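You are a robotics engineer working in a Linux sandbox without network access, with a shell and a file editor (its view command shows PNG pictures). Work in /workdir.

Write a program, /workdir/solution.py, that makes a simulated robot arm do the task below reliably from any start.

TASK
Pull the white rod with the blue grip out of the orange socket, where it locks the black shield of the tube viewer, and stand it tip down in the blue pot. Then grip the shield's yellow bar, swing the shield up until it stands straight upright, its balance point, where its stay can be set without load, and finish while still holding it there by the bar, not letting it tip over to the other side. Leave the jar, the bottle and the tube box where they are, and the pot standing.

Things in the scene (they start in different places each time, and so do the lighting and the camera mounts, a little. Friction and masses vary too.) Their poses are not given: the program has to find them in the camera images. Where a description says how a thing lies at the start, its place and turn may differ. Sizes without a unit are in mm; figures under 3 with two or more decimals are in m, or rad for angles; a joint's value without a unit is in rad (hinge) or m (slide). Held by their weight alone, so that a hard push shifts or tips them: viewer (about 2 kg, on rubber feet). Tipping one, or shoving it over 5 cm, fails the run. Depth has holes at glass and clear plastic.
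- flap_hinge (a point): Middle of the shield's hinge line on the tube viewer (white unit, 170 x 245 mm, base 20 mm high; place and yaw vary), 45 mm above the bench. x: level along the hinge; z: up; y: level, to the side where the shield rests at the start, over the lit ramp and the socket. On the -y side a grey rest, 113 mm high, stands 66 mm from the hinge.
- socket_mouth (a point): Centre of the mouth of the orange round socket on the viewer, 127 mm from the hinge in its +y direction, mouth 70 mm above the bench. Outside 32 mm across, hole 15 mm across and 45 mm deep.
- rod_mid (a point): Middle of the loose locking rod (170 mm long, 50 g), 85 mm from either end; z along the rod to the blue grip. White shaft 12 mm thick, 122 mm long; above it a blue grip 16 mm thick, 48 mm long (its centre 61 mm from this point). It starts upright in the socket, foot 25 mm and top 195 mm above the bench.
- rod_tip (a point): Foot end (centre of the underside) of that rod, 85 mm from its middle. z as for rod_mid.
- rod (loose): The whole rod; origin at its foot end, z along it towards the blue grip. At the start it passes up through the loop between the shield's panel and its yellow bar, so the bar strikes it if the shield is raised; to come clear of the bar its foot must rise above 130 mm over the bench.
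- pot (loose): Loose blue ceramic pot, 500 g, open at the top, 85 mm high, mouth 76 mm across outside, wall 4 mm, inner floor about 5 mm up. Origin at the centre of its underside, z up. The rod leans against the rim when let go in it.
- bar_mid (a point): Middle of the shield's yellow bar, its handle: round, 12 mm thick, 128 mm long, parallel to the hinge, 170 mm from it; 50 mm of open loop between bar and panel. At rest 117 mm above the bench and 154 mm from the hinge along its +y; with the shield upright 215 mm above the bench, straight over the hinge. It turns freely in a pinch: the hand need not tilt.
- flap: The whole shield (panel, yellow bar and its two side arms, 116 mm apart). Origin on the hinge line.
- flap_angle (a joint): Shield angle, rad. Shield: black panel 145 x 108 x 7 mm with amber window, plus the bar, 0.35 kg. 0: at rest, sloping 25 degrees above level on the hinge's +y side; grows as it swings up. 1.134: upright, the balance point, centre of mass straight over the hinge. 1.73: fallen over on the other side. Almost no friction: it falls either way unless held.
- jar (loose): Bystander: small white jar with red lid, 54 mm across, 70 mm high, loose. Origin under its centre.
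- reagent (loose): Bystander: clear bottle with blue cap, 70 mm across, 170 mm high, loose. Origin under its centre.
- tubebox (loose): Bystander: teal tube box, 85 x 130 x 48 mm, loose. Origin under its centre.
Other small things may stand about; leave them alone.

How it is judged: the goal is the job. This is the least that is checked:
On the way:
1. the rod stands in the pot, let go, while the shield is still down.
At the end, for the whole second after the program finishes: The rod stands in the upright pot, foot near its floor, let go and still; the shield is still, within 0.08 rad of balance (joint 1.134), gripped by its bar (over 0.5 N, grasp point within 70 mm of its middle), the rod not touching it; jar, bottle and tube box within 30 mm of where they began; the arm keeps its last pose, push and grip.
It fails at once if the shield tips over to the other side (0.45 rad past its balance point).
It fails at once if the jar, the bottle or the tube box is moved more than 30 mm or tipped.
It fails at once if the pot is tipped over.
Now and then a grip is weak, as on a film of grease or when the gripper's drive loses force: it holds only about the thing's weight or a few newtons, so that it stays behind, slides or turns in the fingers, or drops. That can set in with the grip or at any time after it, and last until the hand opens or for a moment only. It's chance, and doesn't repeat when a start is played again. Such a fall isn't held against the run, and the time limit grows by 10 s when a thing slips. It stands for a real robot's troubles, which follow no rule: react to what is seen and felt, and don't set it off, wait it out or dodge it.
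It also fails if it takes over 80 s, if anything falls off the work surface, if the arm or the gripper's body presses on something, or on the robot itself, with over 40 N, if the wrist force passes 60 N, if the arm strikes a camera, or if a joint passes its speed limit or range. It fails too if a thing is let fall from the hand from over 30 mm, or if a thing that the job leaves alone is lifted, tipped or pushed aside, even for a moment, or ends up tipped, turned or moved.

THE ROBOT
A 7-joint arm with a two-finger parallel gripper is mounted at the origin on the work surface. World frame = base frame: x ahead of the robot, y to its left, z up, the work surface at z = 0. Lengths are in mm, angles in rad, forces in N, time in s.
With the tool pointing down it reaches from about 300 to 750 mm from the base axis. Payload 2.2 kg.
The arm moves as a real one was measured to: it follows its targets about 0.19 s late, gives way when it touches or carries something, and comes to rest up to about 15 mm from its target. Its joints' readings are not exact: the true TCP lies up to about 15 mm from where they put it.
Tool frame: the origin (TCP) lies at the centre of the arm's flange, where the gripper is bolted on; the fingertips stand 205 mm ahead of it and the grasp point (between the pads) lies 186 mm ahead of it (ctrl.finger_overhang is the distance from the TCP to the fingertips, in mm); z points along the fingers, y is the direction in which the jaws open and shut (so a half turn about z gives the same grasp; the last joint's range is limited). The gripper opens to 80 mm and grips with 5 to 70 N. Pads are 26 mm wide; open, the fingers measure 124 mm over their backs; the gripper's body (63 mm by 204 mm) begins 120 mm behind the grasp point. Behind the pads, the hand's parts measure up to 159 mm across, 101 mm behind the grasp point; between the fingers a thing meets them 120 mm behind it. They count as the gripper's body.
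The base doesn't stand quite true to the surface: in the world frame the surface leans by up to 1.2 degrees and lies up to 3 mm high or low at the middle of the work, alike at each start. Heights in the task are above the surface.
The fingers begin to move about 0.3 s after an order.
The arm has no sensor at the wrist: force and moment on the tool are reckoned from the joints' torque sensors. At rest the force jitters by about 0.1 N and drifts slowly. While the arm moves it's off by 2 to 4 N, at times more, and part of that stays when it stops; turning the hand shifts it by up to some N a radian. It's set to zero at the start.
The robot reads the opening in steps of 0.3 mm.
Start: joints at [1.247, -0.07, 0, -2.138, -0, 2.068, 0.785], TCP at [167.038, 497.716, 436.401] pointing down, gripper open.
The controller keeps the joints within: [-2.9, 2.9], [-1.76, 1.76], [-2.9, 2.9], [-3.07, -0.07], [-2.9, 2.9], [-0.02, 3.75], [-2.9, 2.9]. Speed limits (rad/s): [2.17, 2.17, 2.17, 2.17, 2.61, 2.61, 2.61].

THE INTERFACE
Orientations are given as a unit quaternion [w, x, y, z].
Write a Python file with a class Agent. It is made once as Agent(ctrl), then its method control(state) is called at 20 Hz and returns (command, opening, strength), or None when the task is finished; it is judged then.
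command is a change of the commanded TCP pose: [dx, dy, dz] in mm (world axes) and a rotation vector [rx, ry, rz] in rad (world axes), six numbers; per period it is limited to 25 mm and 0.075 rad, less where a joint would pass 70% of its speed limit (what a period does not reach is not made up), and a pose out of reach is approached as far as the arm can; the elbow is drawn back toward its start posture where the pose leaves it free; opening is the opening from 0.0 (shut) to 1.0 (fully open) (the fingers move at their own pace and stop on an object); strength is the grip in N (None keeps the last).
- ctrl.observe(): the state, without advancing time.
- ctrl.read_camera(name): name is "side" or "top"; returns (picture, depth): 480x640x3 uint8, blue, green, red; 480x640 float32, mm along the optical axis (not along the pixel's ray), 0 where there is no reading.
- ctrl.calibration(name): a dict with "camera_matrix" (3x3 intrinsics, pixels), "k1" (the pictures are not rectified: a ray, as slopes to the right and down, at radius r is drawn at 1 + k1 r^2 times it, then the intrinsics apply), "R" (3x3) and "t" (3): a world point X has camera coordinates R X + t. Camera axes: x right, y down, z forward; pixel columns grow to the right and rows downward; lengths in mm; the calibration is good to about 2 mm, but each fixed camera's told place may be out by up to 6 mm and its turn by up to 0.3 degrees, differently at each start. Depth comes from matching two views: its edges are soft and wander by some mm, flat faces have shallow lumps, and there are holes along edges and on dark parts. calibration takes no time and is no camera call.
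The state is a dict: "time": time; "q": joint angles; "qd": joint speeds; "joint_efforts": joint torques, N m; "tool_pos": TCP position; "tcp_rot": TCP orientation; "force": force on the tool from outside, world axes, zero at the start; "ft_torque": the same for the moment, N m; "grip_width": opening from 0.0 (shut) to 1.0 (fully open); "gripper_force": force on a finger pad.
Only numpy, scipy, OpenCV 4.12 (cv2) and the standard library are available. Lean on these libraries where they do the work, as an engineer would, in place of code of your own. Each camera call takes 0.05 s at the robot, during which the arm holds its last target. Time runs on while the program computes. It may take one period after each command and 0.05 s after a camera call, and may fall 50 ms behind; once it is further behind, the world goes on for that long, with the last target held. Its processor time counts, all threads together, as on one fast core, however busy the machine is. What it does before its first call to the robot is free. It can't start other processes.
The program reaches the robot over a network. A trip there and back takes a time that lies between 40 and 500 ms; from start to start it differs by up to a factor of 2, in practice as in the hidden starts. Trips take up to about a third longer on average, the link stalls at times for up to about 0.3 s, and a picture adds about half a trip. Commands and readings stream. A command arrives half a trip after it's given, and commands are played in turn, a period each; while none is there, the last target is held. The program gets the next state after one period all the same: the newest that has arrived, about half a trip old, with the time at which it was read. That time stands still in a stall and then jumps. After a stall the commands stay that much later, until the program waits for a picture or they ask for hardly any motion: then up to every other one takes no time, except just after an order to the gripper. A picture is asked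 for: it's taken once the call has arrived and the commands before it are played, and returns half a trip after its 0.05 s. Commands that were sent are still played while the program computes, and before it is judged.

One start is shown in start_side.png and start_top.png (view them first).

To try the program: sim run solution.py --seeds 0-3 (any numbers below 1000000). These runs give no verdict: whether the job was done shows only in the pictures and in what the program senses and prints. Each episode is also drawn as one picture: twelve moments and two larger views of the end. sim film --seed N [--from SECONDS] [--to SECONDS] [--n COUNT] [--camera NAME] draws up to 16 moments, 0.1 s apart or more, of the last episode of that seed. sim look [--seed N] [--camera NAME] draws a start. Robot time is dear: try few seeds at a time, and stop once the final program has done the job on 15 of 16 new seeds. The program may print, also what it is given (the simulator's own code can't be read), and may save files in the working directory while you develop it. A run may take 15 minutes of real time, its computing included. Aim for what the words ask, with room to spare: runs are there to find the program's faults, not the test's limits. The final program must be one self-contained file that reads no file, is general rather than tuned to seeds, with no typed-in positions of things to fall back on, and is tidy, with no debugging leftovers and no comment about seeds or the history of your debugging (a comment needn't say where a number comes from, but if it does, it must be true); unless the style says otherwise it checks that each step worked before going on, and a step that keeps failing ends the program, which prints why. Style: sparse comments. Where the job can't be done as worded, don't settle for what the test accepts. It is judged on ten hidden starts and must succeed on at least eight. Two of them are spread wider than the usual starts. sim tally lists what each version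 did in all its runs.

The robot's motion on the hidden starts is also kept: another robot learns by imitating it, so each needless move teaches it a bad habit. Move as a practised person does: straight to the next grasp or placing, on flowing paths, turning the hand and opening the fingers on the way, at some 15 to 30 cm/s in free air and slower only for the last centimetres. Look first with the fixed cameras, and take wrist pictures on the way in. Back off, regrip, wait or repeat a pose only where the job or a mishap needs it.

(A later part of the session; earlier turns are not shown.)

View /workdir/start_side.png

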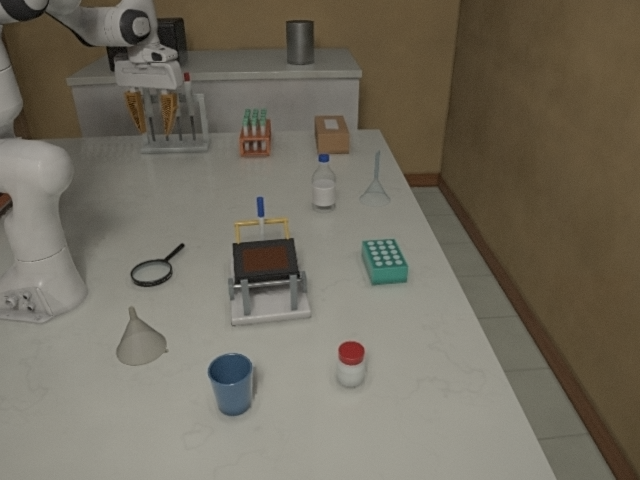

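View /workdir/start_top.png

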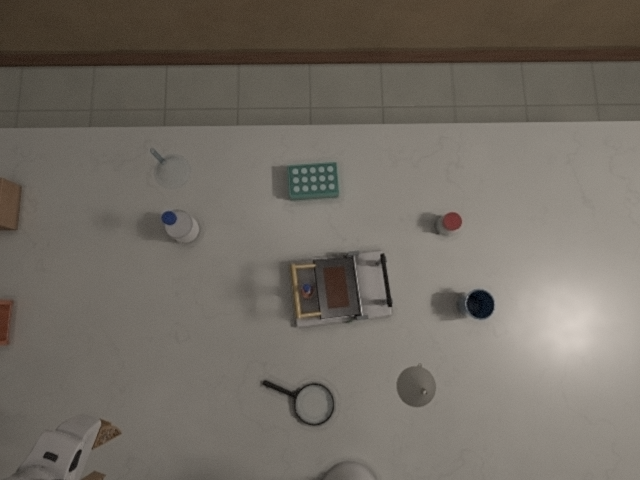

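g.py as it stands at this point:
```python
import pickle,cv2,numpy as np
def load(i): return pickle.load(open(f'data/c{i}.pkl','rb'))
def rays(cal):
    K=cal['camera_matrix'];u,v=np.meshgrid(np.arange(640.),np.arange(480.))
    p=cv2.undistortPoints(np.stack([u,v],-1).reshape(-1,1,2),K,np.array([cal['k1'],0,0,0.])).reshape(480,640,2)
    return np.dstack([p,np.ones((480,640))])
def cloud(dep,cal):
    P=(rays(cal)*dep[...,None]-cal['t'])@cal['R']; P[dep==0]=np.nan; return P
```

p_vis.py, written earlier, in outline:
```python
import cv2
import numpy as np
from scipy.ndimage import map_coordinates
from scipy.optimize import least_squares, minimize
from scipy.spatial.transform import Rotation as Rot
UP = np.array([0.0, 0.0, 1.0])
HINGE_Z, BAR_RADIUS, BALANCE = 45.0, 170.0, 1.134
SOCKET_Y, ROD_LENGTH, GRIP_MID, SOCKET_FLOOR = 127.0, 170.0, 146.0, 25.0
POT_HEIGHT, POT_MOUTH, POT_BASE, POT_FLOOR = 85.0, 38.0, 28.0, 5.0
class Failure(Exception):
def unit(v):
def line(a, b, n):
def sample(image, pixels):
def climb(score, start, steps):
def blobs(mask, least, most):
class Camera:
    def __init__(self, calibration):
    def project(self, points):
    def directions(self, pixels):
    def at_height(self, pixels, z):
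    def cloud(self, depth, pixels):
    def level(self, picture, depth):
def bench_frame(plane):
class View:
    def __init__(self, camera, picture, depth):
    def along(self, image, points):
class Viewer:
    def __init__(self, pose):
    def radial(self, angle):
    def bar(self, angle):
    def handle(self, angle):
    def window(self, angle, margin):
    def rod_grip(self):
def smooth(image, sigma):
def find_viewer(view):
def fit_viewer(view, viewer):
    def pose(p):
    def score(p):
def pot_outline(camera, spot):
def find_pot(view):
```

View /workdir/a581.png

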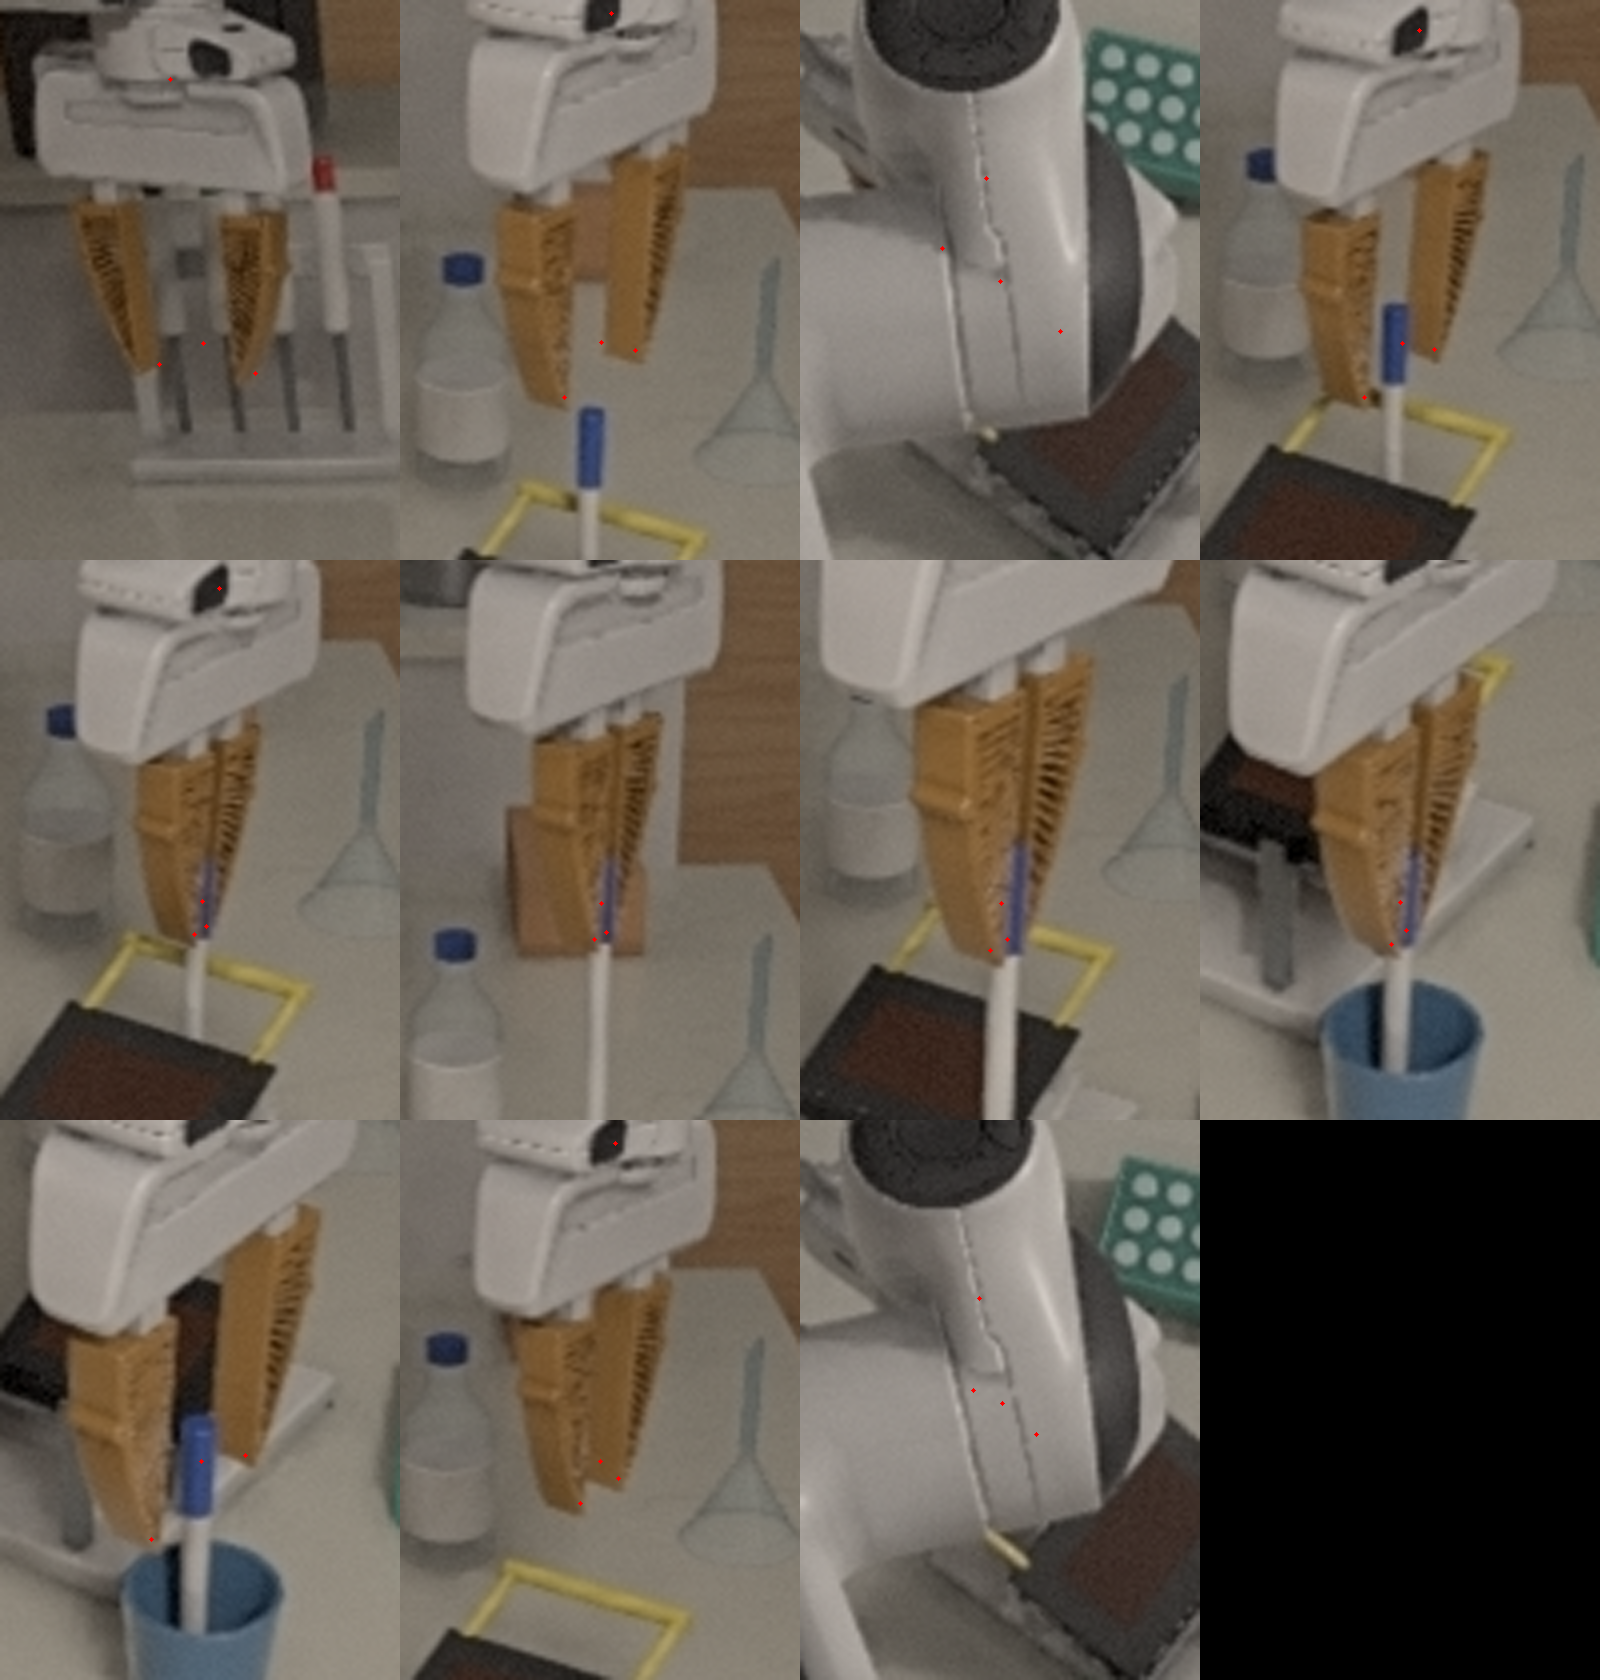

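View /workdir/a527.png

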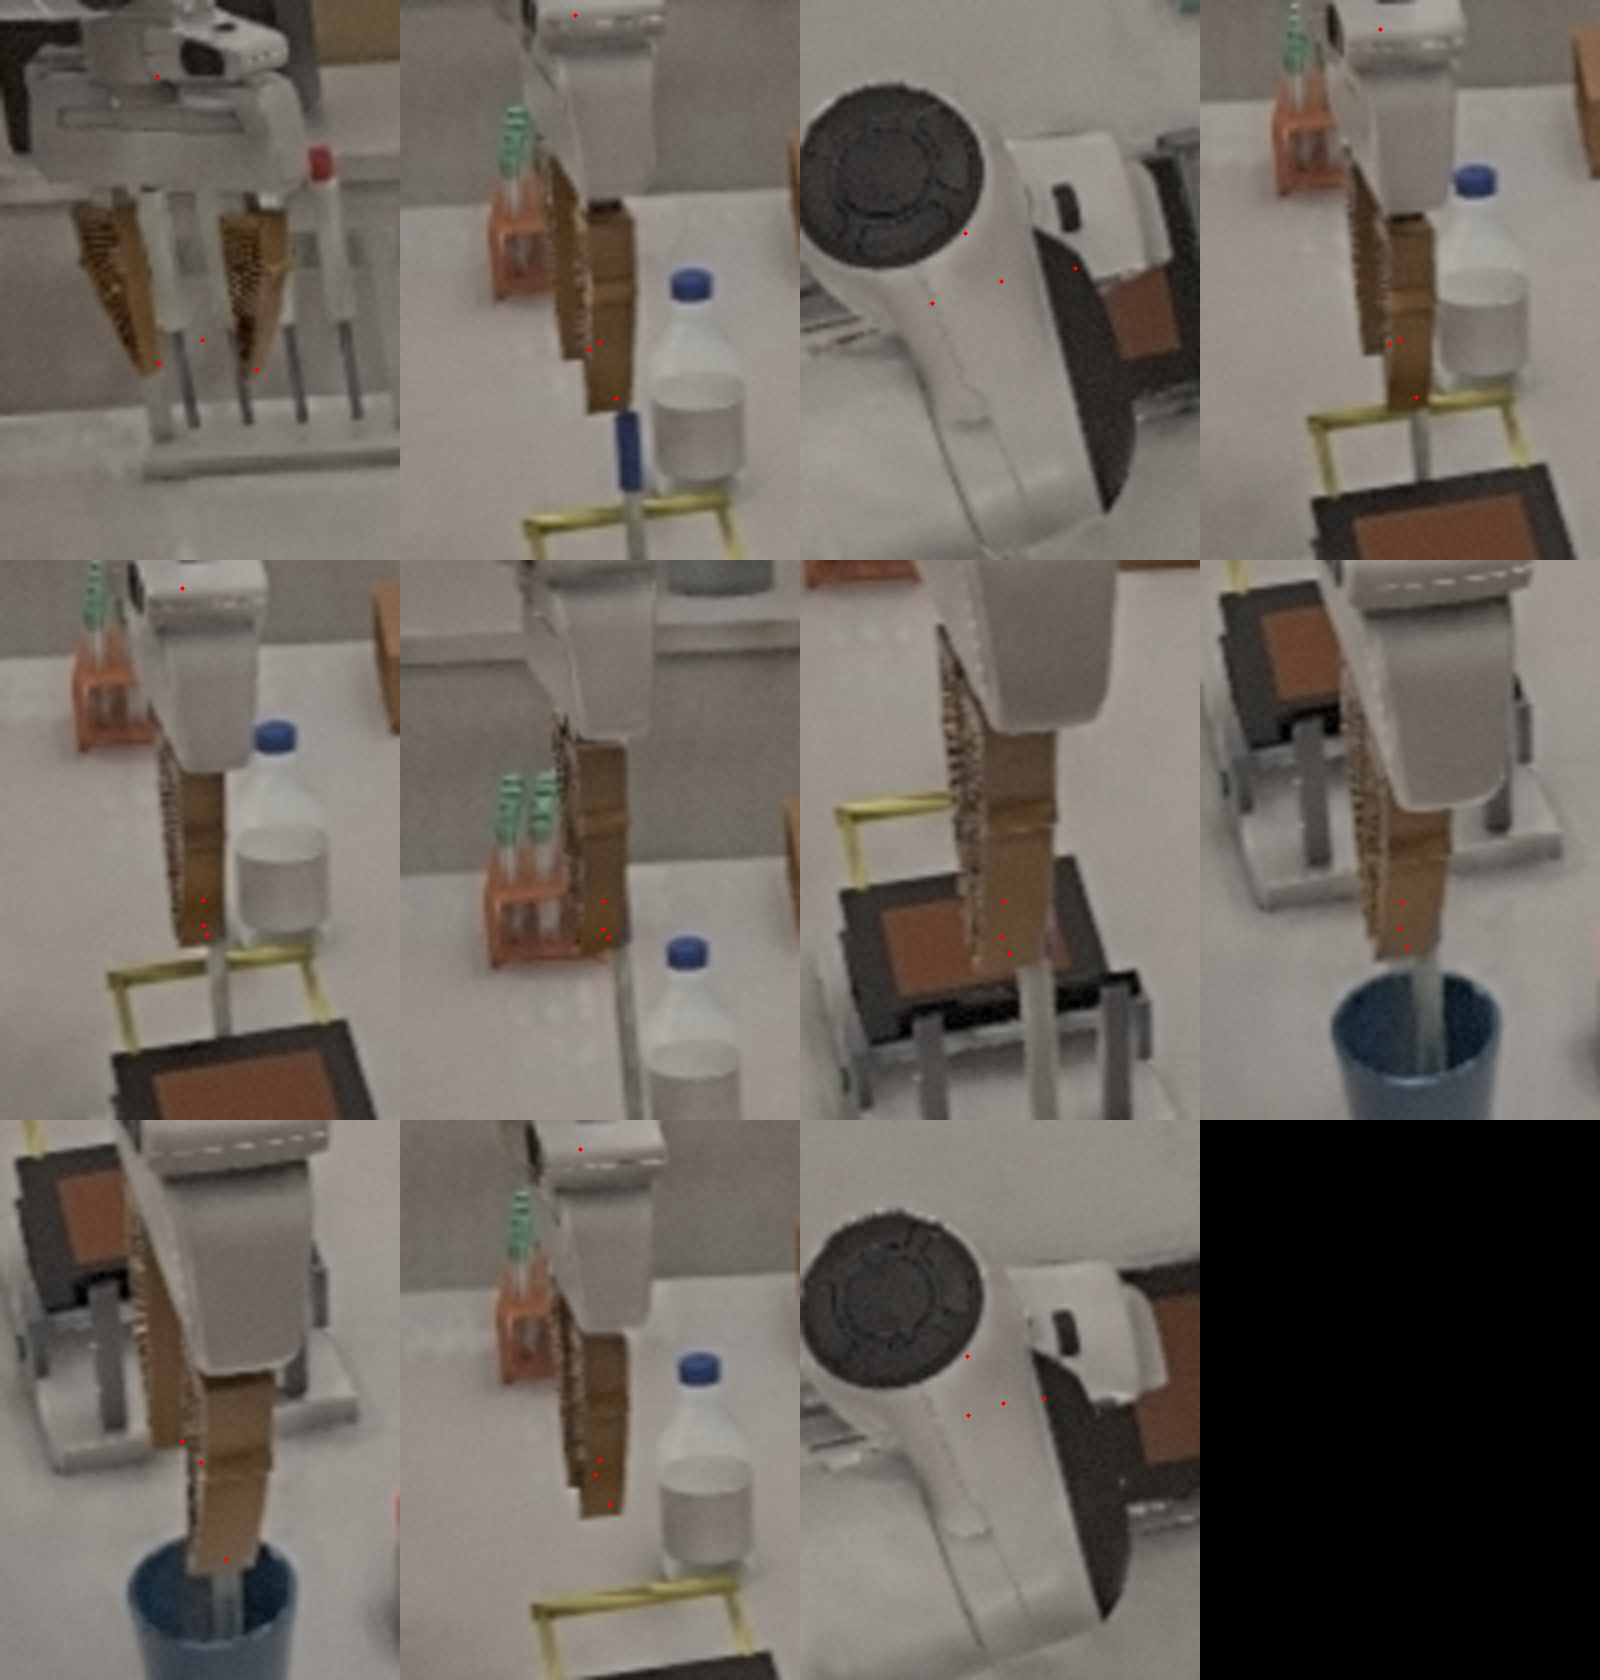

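```bash
cd /workdir; cat > v4.py <<'E'
import pickle
from g import load
from p_vis import *
np.set_printoptions(precision=1,suppress=True,linewidth=200)
items=[]
for f in('581','527'):
    d=pickle.load(open(f'data/e1_{f}.pkl','rb'));B,o=d['B']
    cam=Camera(d['cal']['side']);cam.level(*d['pics'][1][1])
    for k in(1,4,8,10):
        n,p,st=d['pics'][k];R=B@Rot.from_quat(st['tcp_rot'],scalar_first=True).as_matrix()
        items.append((View(cam,*p),p[0],B@(st['tool_pos']-o)+R[:,2]*186,R,st['grip_width']*40))
PROF=[(19,0),(19,4),(-20,20),(-60,33),(-60,0)]
def hulls(cam,g,R,w):
    return [cv2.convexHull(cam.project(g+np.array([[x,s*(w+t),z] for z,t in PROF for x in(-13,13)])@R.T).astype('f4'))[:,0] for s in(1,-1)]
T=[];U=[]
for v,im,g,R,w in items:
    c=v.camera.project(g).round().astype(int)+[0,-15]
    crop=lambda a:cv2.resize(a[c[1]-45:c[1]+45,c[0]-33:c[0]+33],None,fx=6,fy=6,interpolation=cv2.INTER_NEAREST)
    z0=((g-v.camera.centre)@v.camera.R.T)[2]
    dd=cv2.applyColorMap(np.clip((v.depth-z0)*1.0+128,0,255).astype('u1'),cv2.COLORMAP_TURBO);dd[v.depth==0]=0
    a=crop(cv2.cvtColor(np.clip(v.orange*250,0,255).astype('u1'),cv2.COLOR_GRAY2BGR));b=crop(dd)
    for h in hulls(v.camera,g,R,w):
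        cv2.polylines(a,[((h-c+[33,45])*6+2.5).astype('i4')],True,(0,0,255))
    T.append(np.vstack([a,b]))
cv2.imwrite('a.png',np.vstack([np.hstack(T[:4]),np.hstack(T[4:])]))
E
python3 v4.py
```

View /workdir/a.png

View /workdir/pics/film_14_1.png

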